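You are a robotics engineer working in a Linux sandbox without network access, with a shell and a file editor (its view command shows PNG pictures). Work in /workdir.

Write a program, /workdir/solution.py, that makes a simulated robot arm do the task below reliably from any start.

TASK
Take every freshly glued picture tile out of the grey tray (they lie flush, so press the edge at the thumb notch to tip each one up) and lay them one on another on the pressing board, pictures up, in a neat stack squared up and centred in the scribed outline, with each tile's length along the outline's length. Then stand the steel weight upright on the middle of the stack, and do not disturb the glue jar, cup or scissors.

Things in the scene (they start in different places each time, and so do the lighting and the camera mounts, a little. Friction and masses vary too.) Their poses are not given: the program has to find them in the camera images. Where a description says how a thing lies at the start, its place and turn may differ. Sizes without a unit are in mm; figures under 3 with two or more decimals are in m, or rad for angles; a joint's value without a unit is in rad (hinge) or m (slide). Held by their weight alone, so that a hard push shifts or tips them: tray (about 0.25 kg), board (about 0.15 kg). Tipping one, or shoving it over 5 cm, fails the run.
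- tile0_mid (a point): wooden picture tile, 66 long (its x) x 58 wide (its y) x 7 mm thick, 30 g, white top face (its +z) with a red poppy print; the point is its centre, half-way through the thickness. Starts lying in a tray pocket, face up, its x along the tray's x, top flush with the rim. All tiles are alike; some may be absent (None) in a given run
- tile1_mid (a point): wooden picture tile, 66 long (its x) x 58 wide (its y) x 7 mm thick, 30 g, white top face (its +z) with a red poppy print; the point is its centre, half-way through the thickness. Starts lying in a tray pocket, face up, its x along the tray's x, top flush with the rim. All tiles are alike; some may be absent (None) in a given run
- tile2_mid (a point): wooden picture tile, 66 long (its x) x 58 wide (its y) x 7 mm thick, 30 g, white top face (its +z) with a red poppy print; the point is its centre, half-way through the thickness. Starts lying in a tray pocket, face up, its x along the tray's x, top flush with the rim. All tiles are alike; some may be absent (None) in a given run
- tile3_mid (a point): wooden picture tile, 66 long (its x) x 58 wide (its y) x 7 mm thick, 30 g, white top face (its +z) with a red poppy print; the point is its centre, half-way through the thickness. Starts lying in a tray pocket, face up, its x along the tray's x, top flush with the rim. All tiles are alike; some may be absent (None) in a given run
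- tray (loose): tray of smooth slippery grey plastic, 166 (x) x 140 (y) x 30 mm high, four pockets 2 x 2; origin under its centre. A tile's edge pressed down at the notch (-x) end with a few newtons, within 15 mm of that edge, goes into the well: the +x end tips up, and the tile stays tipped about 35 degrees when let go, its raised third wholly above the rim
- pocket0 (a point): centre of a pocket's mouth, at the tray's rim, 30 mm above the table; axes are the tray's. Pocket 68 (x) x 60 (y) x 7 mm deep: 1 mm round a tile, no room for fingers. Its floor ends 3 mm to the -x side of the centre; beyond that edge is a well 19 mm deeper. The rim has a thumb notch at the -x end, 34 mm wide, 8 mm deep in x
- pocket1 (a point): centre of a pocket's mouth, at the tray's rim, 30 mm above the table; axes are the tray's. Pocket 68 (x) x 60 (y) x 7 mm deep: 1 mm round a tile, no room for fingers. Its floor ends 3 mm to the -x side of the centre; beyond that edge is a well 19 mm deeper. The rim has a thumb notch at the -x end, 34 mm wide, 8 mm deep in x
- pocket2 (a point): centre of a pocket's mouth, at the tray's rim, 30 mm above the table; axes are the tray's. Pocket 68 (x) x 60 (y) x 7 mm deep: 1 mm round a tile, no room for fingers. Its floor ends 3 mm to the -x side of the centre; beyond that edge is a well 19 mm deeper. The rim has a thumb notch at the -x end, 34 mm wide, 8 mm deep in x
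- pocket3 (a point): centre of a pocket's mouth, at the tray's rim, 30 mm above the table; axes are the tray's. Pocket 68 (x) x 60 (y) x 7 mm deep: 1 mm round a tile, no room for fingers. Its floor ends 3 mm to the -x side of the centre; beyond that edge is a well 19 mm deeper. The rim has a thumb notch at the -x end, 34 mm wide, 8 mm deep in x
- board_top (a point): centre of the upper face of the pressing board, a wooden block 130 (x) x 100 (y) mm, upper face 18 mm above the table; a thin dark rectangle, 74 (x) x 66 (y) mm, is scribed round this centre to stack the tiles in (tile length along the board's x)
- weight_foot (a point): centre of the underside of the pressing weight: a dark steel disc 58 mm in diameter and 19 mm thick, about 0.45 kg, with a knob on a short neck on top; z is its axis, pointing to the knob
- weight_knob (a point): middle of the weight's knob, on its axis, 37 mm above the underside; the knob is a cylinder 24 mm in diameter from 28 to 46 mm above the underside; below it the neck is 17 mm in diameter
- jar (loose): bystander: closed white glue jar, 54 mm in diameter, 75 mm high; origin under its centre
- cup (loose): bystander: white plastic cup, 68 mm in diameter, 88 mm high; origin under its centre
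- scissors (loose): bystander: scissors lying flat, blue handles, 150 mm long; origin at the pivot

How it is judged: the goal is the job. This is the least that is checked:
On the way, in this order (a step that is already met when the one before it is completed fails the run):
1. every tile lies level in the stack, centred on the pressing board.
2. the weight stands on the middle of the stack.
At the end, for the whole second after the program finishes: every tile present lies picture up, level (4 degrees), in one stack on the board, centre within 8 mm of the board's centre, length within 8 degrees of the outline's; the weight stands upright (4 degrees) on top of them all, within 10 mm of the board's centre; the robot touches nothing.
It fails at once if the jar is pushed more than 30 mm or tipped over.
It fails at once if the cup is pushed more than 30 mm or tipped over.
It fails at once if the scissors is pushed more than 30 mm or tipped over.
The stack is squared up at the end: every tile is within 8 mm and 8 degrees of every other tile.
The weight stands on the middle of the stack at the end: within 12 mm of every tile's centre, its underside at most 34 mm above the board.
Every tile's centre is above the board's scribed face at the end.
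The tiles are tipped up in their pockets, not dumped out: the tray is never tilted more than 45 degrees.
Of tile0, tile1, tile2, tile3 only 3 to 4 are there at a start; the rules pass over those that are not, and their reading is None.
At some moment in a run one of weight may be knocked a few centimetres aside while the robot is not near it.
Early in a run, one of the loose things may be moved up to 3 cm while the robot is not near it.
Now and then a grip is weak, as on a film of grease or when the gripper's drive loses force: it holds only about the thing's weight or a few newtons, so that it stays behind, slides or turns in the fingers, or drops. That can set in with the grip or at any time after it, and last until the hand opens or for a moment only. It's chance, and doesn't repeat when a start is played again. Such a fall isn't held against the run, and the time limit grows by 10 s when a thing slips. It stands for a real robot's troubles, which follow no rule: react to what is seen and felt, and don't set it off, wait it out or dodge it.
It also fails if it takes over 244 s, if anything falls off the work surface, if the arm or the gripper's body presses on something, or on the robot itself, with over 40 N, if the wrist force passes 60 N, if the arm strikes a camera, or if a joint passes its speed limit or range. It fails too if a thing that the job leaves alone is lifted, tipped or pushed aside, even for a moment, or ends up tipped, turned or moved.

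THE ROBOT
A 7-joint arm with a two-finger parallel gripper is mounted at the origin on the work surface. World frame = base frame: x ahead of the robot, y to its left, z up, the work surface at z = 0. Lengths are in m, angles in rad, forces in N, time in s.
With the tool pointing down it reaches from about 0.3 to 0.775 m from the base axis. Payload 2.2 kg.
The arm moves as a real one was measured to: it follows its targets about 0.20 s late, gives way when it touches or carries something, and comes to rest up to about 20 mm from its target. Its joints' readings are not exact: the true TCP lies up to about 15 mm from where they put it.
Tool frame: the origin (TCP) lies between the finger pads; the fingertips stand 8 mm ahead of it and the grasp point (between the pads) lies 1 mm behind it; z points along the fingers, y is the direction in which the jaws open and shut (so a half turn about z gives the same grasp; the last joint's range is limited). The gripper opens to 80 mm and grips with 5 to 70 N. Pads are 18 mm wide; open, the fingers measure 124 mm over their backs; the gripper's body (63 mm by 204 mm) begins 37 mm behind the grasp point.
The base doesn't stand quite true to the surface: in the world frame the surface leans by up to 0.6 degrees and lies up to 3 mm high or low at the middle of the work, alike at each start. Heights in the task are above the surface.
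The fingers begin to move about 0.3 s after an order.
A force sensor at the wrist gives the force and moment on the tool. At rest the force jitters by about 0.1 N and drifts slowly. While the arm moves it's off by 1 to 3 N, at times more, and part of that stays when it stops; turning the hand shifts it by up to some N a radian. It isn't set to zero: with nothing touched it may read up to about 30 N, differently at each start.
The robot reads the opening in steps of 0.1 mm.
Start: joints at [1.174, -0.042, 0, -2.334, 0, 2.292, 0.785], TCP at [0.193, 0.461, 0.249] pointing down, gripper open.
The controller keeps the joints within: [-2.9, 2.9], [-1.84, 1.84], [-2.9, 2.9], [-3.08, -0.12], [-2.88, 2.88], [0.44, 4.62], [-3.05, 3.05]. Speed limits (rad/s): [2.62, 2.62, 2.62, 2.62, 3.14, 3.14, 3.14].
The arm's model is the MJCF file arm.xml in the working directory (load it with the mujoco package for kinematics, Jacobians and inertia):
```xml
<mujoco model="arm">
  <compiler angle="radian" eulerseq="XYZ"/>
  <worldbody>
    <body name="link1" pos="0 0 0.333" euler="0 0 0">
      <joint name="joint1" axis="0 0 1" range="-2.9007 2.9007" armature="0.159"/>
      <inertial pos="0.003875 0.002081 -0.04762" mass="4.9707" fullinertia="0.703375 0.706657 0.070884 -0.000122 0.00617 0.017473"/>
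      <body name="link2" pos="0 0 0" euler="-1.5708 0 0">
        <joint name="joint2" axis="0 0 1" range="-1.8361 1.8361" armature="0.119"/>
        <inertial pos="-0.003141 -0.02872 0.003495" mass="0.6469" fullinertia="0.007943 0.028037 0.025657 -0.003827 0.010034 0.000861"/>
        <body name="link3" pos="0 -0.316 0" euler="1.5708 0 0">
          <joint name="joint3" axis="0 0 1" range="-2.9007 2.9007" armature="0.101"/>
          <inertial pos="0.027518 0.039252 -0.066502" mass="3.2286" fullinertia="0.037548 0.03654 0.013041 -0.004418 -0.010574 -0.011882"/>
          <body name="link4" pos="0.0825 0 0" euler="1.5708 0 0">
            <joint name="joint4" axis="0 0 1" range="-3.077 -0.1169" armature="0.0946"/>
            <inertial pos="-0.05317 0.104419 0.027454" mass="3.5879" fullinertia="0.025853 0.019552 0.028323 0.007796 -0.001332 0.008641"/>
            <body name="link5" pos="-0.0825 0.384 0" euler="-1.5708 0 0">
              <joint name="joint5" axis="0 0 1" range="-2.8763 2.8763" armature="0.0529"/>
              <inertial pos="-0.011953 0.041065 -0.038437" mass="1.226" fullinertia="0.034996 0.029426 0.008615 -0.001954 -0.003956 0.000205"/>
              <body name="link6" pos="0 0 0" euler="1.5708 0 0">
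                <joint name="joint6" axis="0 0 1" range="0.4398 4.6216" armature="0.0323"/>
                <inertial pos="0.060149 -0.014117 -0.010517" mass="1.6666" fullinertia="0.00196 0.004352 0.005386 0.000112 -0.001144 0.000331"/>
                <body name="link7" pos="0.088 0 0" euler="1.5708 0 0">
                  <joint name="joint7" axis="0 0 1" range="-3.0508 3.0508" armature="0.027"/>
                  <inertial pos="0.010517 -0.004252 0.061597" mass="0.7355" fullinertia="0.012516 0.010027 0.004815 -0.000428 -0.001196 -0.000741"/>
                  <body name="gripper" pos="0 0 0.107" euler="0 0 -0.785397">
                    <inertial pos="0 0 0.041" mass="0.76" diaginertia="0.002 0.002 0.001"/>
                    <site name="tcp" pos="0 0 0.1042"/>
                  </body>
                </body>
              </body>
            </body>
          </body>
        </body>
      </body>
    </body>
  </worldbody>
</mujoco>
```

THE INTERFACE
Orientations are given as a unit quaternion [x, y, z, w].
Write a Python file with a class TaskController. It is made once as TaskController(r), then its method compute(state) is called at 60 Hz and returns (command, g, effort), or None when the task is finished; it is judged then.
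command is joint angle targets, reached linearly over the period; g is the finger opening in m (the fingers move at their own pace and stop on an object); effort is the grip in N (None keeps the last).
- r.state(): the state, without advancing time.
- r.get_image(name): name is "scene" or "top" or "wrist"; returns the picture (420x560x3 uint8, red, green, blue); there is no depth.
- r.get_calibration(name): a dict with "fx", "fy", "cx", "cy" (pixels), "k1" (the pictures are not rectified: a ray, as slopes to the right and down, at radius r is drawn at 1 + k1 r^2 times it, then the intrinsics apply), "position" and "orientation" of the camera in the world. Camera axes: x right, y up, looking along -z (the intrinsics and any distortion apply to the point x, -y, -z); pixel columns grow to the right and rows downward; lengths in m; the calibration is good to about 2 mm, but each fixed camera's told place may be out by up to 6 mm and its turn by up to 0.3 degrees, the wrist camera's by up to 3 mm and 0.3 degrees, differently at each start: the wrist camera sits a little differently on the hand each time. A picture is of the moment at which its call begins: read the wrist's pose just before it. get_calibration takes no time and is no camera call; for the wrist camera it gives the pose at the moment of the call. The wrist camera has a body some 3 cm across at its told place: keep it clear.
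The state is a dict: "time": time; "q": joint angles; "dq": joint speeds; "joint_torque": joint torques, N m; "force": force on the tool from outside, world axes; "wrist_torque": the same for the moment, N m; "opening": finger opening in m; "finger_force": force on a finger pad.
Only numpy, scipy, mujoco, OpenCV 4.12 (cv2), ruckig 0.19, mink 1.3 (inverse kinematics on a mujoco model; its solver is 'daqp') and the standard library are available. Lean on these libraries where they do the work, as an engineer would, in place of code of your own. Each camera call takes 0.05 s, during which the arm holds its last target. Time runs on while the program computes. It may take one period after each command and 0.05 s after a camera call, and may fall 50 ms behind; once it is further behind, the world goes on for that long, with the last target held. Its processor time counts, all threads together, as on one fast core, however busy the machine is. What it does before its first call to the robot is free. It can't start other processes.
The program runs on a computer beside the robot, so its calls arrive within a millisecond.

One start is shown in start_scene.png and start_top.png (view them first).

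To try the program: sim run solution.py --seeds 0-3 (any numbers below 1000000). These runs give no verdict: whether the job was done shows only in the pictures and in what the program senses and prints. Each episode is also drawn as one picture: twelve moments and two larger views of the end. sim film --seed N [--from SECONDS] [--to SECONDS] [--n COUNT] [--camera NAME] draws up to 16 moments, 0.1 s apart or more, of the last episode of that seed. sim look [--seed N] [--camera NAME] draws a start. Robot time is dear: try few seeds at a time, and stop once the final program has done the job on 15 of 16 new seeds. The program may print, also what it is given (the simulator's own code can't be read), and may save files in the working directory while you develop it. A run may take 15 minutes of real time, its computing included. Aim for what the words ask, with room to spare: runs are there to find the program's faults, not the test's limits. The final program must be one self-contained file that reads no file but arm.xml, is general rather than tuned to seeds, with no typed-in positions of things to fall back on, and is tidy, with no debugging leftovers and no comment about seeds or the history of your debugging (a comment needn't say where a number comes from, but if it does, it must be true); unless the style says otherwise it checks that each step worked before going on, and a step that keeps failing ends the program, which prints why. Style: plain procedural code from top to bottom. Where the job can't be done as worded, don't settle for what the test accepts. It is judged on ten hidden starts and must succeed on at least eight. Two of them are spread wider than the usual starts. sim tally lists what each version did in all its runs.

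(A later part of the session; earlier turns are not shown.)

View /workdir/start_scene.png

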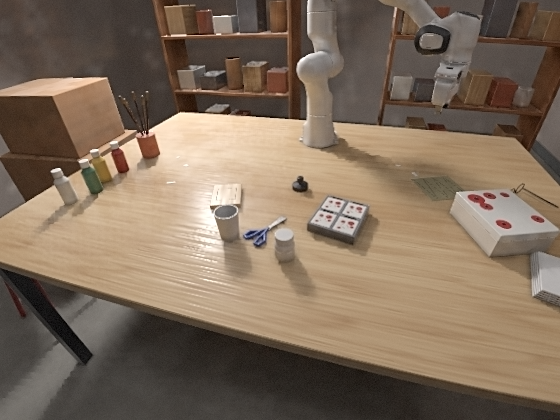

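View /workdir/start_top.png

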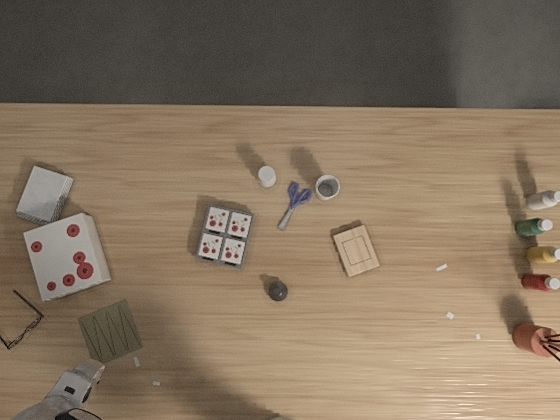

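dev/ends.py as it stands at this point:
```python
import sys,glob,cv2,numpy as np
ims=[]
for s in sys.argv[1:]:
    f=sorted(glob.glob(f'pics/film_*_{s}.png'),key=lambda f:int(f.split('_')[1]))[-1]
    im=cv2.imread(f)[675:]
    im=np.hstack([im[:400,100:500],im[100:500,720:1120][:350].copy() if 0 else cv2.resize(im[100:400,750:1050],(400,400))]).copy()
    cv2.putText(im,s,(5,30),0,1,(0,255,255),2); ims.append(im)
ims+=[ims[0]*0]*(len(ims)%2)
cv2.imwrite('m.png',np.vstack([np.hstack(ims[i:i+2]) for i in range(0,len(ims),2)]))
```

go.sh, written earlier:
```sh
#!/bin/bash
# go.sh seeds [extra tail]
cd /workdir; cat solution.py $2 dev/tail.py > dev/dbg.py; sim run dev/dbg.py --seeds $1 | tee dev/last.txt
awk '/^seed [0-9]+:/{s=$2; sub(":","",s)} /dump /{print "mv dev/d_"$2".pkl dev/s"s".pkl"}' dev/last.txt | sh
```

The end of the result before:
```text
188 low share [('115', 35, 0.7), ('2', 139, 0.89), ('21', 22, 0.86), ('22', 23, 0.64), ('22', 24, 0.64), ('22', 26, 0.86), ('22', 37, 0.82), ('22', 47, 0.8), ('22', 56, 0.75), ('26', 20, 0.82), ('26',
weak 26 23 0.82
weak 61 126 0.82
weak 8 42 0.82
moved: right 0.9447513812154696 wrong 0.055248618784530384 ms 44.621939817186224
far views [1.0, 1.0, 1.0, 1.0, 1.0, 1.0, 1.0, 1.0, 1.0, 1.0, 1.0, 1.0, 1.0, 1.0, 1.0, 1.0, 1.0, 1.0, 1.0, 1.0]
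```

```bash
cd /workdir && dev/go.sh 1008,61 | grep -v "last look"; python dev/ends.py 1008 61
```

View /workdir/m.png

```text
seed 1008: ran (107.62 s, 1.12 s of it while the program computed)
  peaks (forces smoothed over 0.04 s; joint_speed as a share of its limit): {'wrist_N': 7.43, 'joint_speed': 0.63}
  printed:
      27.9 s  slot 1 [2.5, 2.5, 2.3, 0.4, -1.9, -1.1]
      27.9 s  the tile did not land in its place
      28.2 s  slot 1 [2.6, 2.5, 2.4, 0.3, -1.9, -1.0]
      41.0 s  slot 1 [0.1, 0.3, 0.8, 0.3, -1.6, -0.2]
      41.0 s  1 of 3 tiles stacked
      63.5 s  slot 2 [0.6, 0.1, 0.9, 0.1, -1.7, -0.4]
      63.5 s  2 of 3 tiles stacked
      87.6 s  slot 3 [-0.0, 1.3, 1.2, -0.0, -1.5, -0.4]
      87.6 s  3 of 3 tiles stacked
     106.0 s  done: the weight stands on the stack
    weight err [1.0, -0.1, 21.0] turn 0.0 min shares {'outline': 0.77, 'weight': 0.65, 'held': 0.79}
    dump 2178799 mount [0.87 0.43 1.64]
seed 61: ran (146.34 s, 1.26 s of it while the program computed)
  peaks (forces smoothed over 0.04 s; joint_speed as a share of its limit): {'wrist_N': 5.53, 'joint_speed': 0.64}
  printed:
      26.7 s  there is no room beside the stack for this grip
      45.0 s  slot 1 [2.3, 0.3, 1.2, -0.0, -0.3, -1.9]
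      45.0 s  1 of 3 tiles stacked
      66.5 s  there is no room beside the stack for this grip
      84.8 s  slot 2 [1.8, 0.5, 0.9, -0.1, -0.8, -2.3]
      84.8 s  2 of 3 tiles stacked
     106.1 s  there is no room beside the stack for this grip
     124.2 s  slot 3 [2.1, 0.9, 1.3, 0.3, -0.7, -2.3]
     124.2 s  3 of 3 tiles stacked
     144.7 s  done: the weight stands on the stack
    weight err [-0.6, -1.4, 21.0] turn 0.0 min shares {'outline': 0.77, 'weight': 0.92, 'held': 0.78}
    dump 2179063 mount [ 1.3  -0.85 -1.91]
seed 61 drawn, picture: /workdir/pics/film_45_61.png
seed 1008 drawn, picture: /workdir/pics/film_45_1008.png
2 run
```

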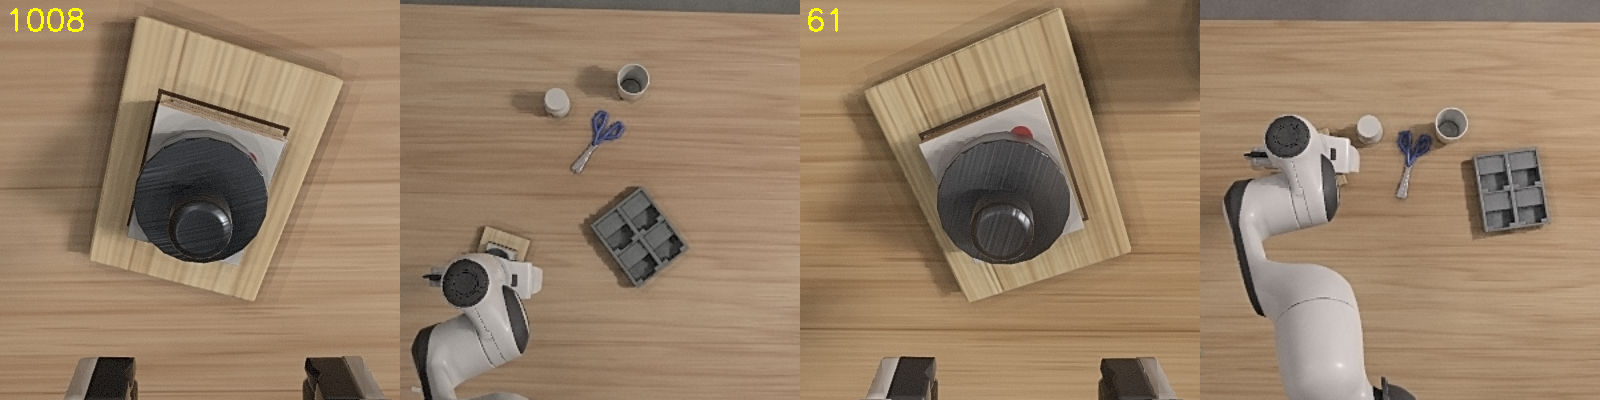

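```bash
cd /workdir && md5sum solution.py; sim run solution.py --seeds 1016-1019 | grep -v "drawn\|printed"; sim tally | tail -1
```

```text
9833b62b734ce299dc9b0949dae4b7d9  solution.py
seed 1016: ran (95.12 s, 0.92 s of it while the program computed)
  peaks (forces smoothed over 0.04 s; joint_speed as a share of its limit): {'wrist_N': 5.25, 'joint_speed': 0.45}
      29.3 s  1 of 3 tiles stacked
      51.9 s  2 of 3 tiles stacked
      74.8 s  3 of 3 tiles stacked
      93.8 s  done: the weight stands on the stack
seed 1017: ran (104.42 s, 1.07 s of it while the program computed)
  peaks (forces smoothed over 0.04 s; joint_speed as a share of its limit): {'wrist_N': 5.71, 'joint_speed': 0.64}
      27.4 s  1 of 3 tiles stacked
      49.1 s  2 of 3 tiles stacked
      71.7 s  the tile did not land in its place
      84.4 s  3 of 3 tiles stacked
     103.1 s  done: the weight stands on the stack
seed 1018: ran (127.01 s, 1.76 s of it while the program computed)
  peaks (forces smoothed over 0.04 s; joint_speed as a share of its limit): {'wrist_N': 6.12, 'joint_speed': 0.58}
      19.1 s  the tile slipped
      38.4 s  1 of 4 tiles stacked
      61.8 s  2 of 4 tiles stacked
      84.1 s  3 of 4 tiles stacked
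     106.5 s  4 of 4 tiles stacked
     125.7 s  done: the weight stands on the stack
seed 1019: ran (88.65 s, 0.88 s of it while the program computed)
  peaks (forces smoothed over 0.04 s; joint_speed as a share of its limit): {'wrist_N': 6.49, 'joint_speed': 0.64}
      26.5 s  1 of 3 tiles stacked
      47.9 s  2 of 3 tiles stacked
      69.0 s  3 of 3 tiles stacked
      87.3 s  done: the weight stands on the stack
4 run
version 15, solution.py as it stands: 4 runs, on seeds 1016-1019; peak wrist force 6 N, highest fall 1 mm, largest shift of a thing to be left alone 5 mm
```

```bash
cd /workdir && sim run solution.py --seeds 1020-1023 | grep -v "drawn\|printed"; sim tally | tail -1; python dev/ends.py 1016 1017 1018 1019 1020 1021 1022 1023
```

View /workdir/m.png

```text
seed 1020: ran (113.56 s, 1.24 s of it while the program computed)
  peaks (forces smoothed over 0.04 s; joint_speed as a share of its limit): {'wrist_N': 5.58, 'joint_speed': 0.46}
      26.9 s  1 of 4 tiles stacked
      48.7 s  2 of 4 tiles stacked
      71.8 s  3 of 4 tiles stacked
      93.6 s  4 of 4 tiles stacked
     112.2 s  done: the weight stands on the stack
seed 1021: ran (112.22 s, 1.18 s of it while the program computed)
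  peaks (forces smoothed over 0.04 s; joint_speed as a share of its limit): {'wrist_N': 5.76, 'joint_speed': 0.43}
      26.2 s  1 of 4 tiles stacked
      48.6 s  2 of 4 tiles stacked
      70.4 s  3 of 4 tiles stacked
      92.4 s  4 of 4 tiles stacked
     110.9 s  done: the weight stands on the stack
seed 1022: ran (129.84 s, 1.19 s of it while the program computed)
  peaks (forces smoothed over 0.04 s; joint_speed as a share of its limit): {'wrist_N': 5.13, 'joint_speed': 0.45}
      25.8 s  1 of 4 tiles stacked
      49.2 s  2 of 4 tiles stacked
      71.2 s  3 of 4 tiles stacked
      94.2 s  4 of 4 tiles stacked
     111.1 s  the weight slipped
     128.5 s  done: the weight stands on the stack
seed 1023: ran (111.97 s, 1.18 s of it while the program computed)
  peaks (forces smoothed over 0.04 s; joint_speed as a share of its limit): {'wrist_N': 5.68, 'joint_speed': 0.56}
      27.0 s  1 of 4 tiles stacked
      50.2 s  2 of 4 tiles stacked
      71.5 s  3 of 4 tiles stacked
      93.2 s  4 of 4 tiles stacked
     110.6 s  done: the weight stands on the stack
4 run
version 15, solution.py as it stands: 8 runs, on seeds 1016-1023; peak wrist force 6 N, highest fall 1 mm, largest shift of a thing to be left alone 5 mm
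```

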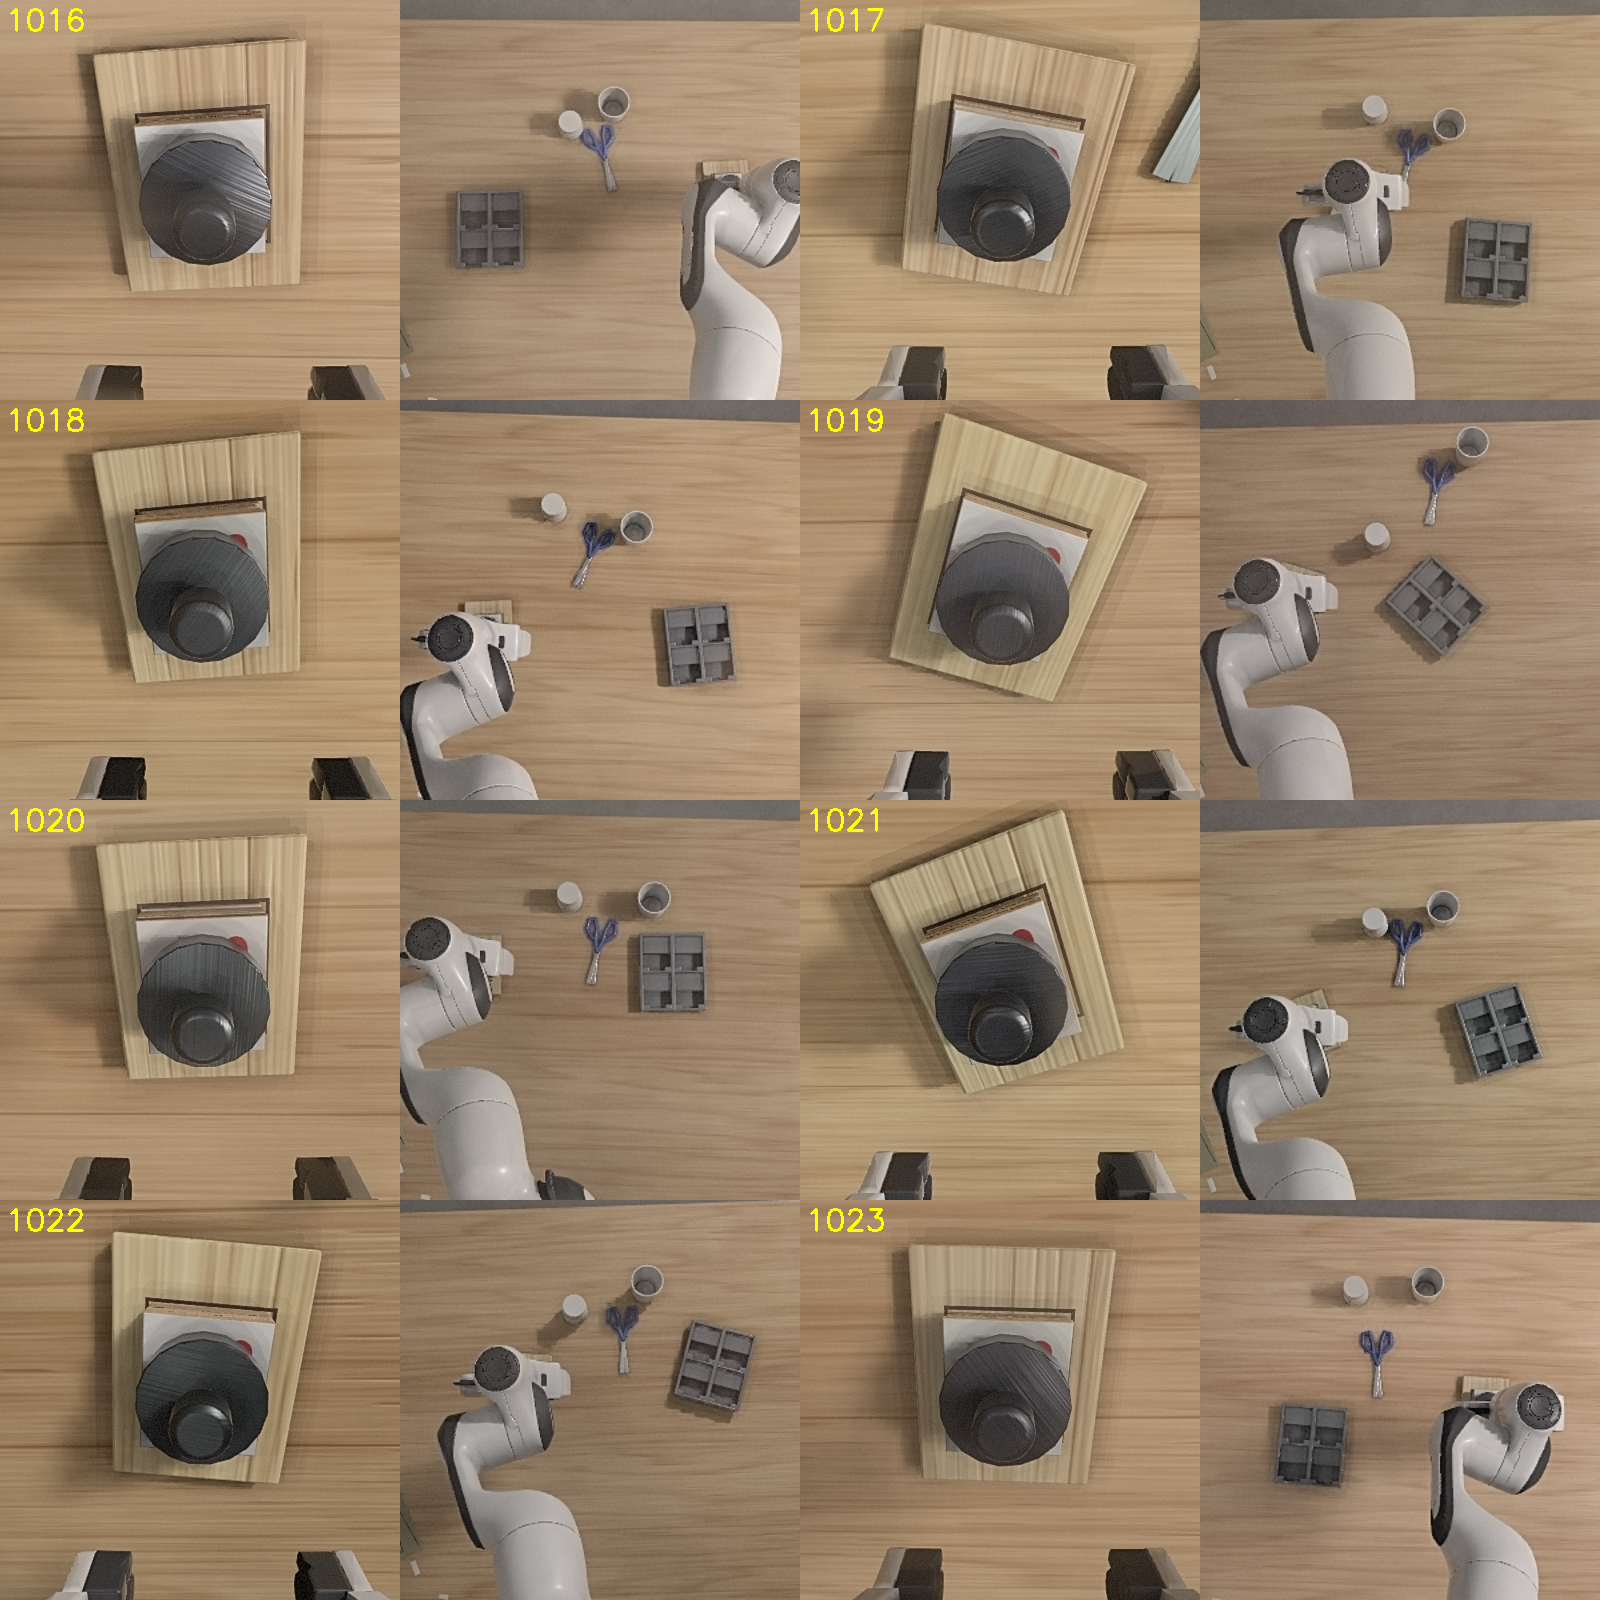

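```bash
cd /workdir && sim run solution.py --seeds 1024-1027 | grep -v "drawn\|printed"; sim tally | tail -1
```

```text
seed 1024: ran (142.19 s, 1.48 s of it while the program computed)
  peaks (forces smoothed over 0.04 s; joint_speed as a share of its limit): {'wrist_N': 5.96, 'joint_speed': 0.43}
      26.8 s  1 of 4 tiles stacked
      49.3 s  2 of 4 tiles stacked
      71.3 s  3 of 4 tiles stacked
      97.1 s  the tile slipped
     106.3 s  the tile slipped
     122.3 s  4 of 4 tiles stacked
     140.8 s  done: the weight stands on the stack
seed 1025: ran (125.3 s, 1.37 s of it while the program computed)
  peaks (forces smoothed over 0.04 s; joint_speed as a share of its limit): {'wrist_N': 5.41, 'joint_speed': 0.6}
      20.4 s  the tile slipped
      38.5 s  1 of 4 tiles stacked
      60.5 s  2 of 4 tiles stacked
      83.5 s  3 of 4 tiles stacked
     105.6 s  4 of 4 tiles stacked
     124.0 s  done: the weight stands on the stack
seed 1026: ran (90.51 s, 0.94 s of it while the program computed)
  peaks (forces smoothed over 0.04 s; joint_speed as a share of its limit): {'wrist_N': 6.39, 'joint_speed': 0.45}
      27.2 s  1 of 3 tiles stacked
      48.9 s  2 of 3 tiles stacked
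      71.0 s  3 of 3 tiles stacked
      89.2 s  done: the weight stands on the stack
seed 1027: ran (122.9 s, 0.92 s of it while the program computed)
  peaks (forces smoothed over 0.04 s; joint_speed as a share of its limit): {'wrist_N': 6.2, 'joint_speed': 0.46}
      19.5 s  the tile slipped
      35.9 s  the tile did not land in its place
      48.9 s  1 of 3 tiles stacked
      70.3 s  2 of 3 tiles stacked
      84.9 s  the tile slipped
     102.3 s  3 of 3 tiles stacked
     121.5 s  done: the weight stands on the stack
4 run
version 15, solution.py as it stands: 12 runs, on seeds 1016-1027; peak wrist force 6 N, highest fall 4 mm, largest shift of a thing to be left alone 5 mm
```

```bash
cd /workdir && sim run solution.py --seeds 1028-1031 | grep -v "drawn\|printed"; sim tally | tail -6; python dev/ends.py 1024 1025 1026 1027 1028 1029 1030 1031
```

View /workdir/m.png

```text
seed 1028: ran (114.51 s, 1.07 s of it while the program computed)
  peaks (forces smoothed over 0.04 s; joint_speed as a share of its limit): {'wrist_N': 5.65, 'joint_speed': 0.45}
      19.6 s  the tile slipped
      36.2 s  1 of 3 tiles stacked
      59.4 s  the tile did not land in its place
      72.1 s  2 of 3 tiles stacked
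      94.3 s  3 of 3 tiles stacked
     113.2 s  done: the weight stands on the stack
seed 1029: ran (91.62 s, 0.82 s of it while the program computed)
  peaks (forces smoothed over 0.04 s; joint_speed as a share of its limit): {'wrist_N': 6.01, 'joint_speed': 0.45}
      27.1 s  1 of 3 tiles stacked
      49.4 s  2 of 3 tiles stacked
      70.9 s  3 of 3 tiles stacked
      90.3 s  done: the weight stands on the stack
seed 1030: ran (94.96 s, 0.94 s of it while the program computed)
  peaks (forces smoothed over 0.04 s; joint_speed as a share of its limit): {'wrist_N': 5.94, 'joint_speed': 0.45}
      29.0 s  1 of 3 tiles stacked
      51.6 s  2 of 3 tiles stacked
      74.2 s  3 of 3 tiles stacked
      93.6 s  done: the weight stands on the stack
seed 1031: ran (126.04 s, 1.38 s of it while the program computed)
  peaks (forces smoothed over 0.04 s; joint_speed as a share of its limit): {'wrist_N': 6.03, 'joint_speed': 0.45}
      27.5 s  1 of 4 tiles stacked
      51.7 s  2 of 4 tiles stacked
      73.5 s  3 of 4 tiles stacked
      88.5 s  the tile slipped
     105.0 s  4 of 4 tiles stacked
     124.7 s  done: the weight stands on the stack
4 run
version 10, dev/dbg.py: 2 runs, on seeds 17,21; peak wrist force 6 N, highest fall 1 mm, largest shift of a thing to be left alone 4 mm
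version 11, solution.py: 8 runs, on seeds 1000-1007; peak wrist force 6 N, highest fall 2 mm, largest shift of a thing to be left alone 3 mm
version 12, dev/dbg.py: 2 runs, on seeds 1004,1008; peak wrist force 7 N, highest fall 4 mm, largest shift of a thing to be left alone 3 mm
version 13, solution.py: 8 runs, on seeds 1008-1015; peak wrist force 8 N, highest fall 1 mm, largest shift of a thing to be left alone 3 mm
version 14, dev/dbg.py: 2 runs, on seeds 61,1008; peak wrist force 7 N, highest fall 5 mm, largest shift of a thing to be left alone 2 mm
version 15, solution.py as it stands: 16 runs, on seeds 1016-1031; peak wrist force 6 N, highest fall 4 mm, largest shift of a thing to be left alone 5 mm
```

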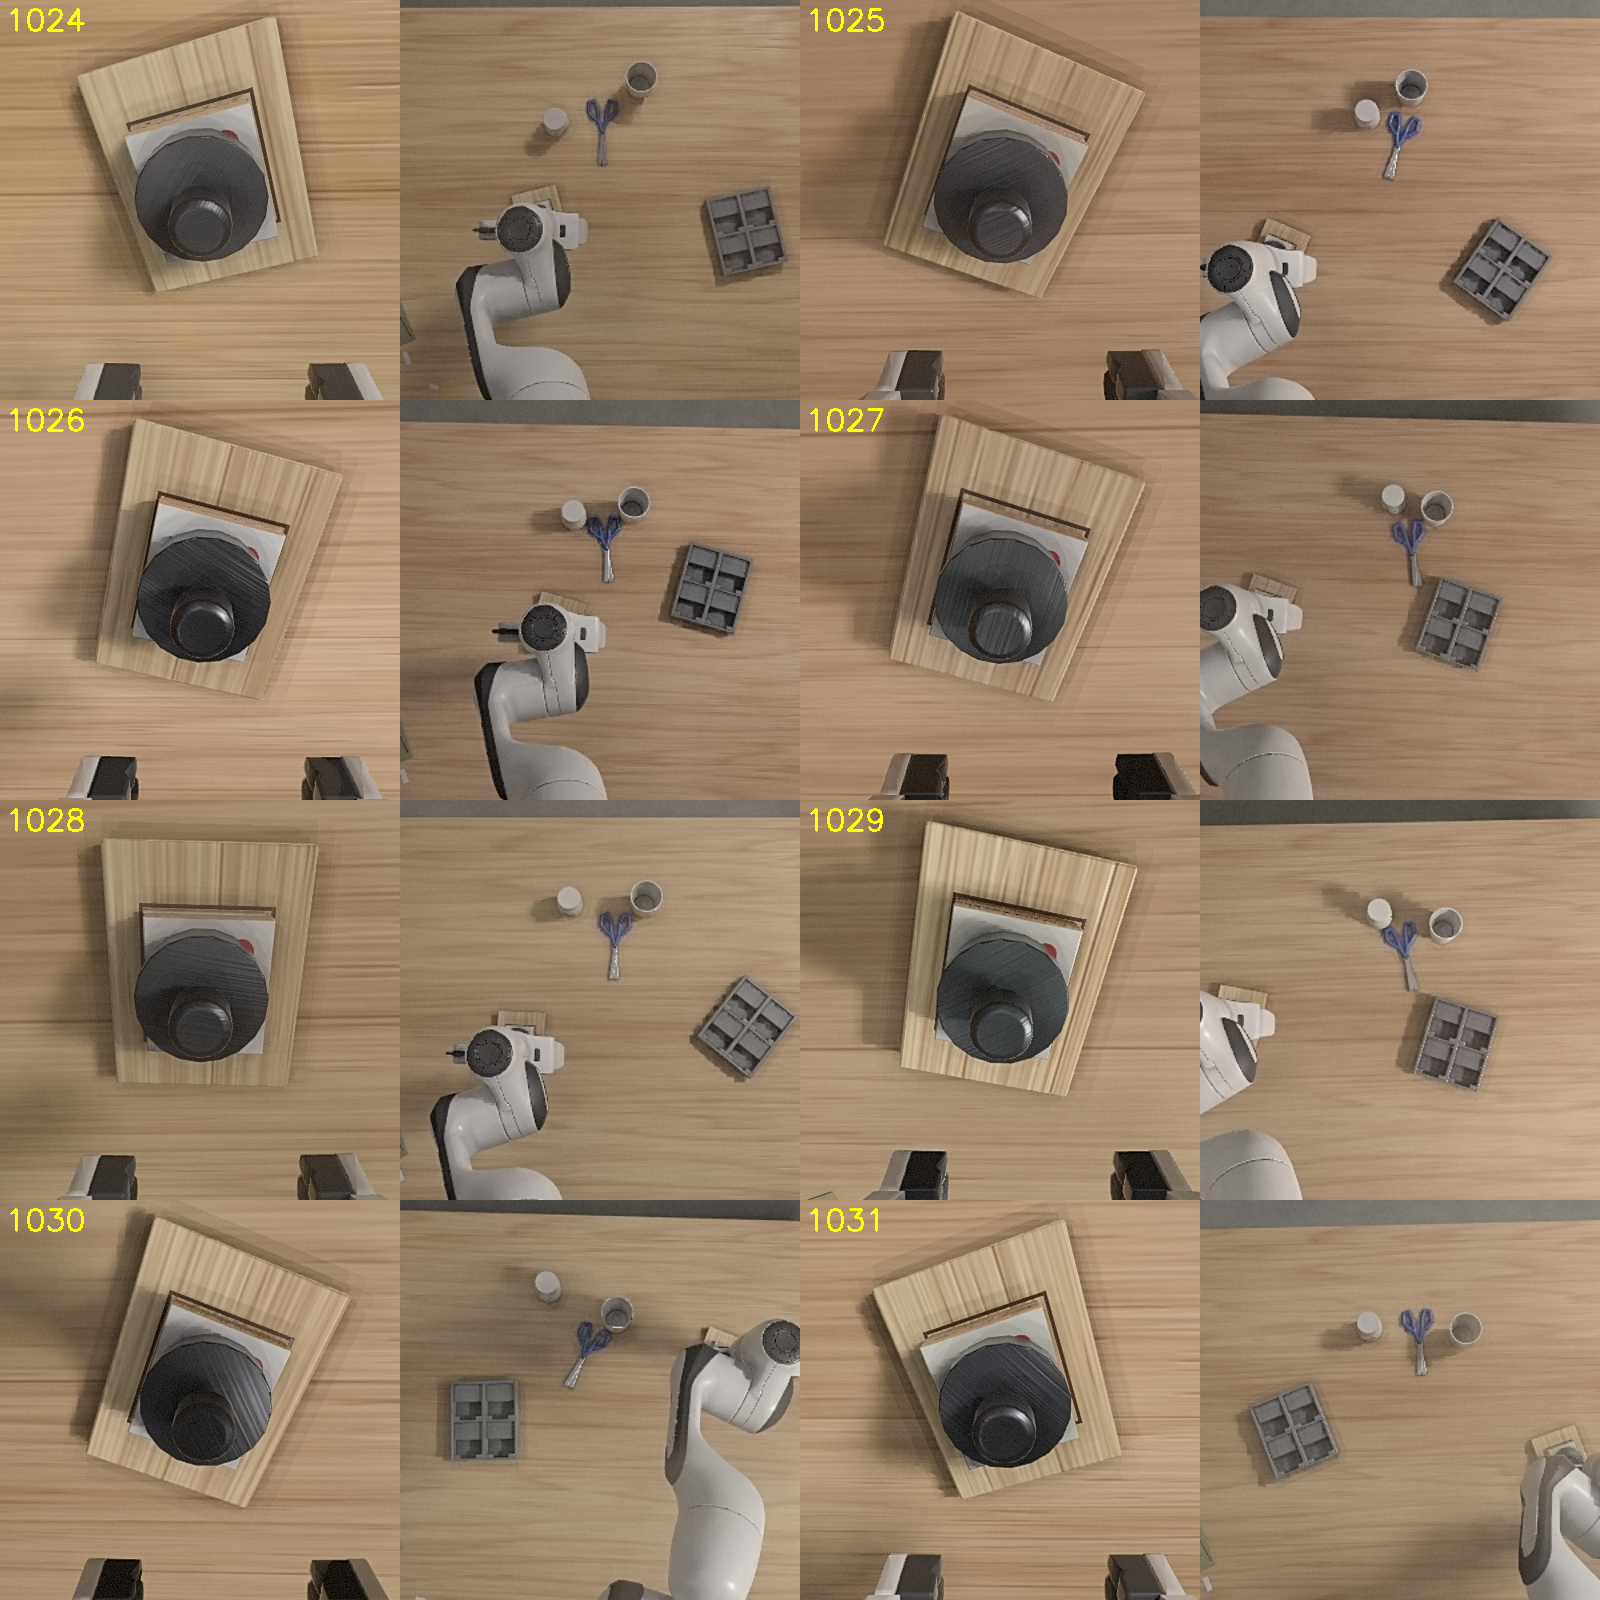

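```bash
cd /workdir && md5sum solution.py; grep -niE "seed|debug|todo|pickle|open\(|imwrite" solution.py; grep -nE "^(import|from) " solution.py; wc -l solution.py
```

```text
9833b62b734ce299dc9b0949dae4b7d9  solution.py
10:from itertools import permutations
11:from types import SimpleNamespace
13:import cv2
14:import mink
15:import mujoco
16:import numpy as np
17:from ruckig import InputParameter, Ruckig, Trajectory
18:from scipy.interpolate import CubicSpline
19:from scipy.optimize import least_squares
20:from scipy.spatial import KDTree
21:from scipy.spatial.transform import Rotation
1258 solution.py
```

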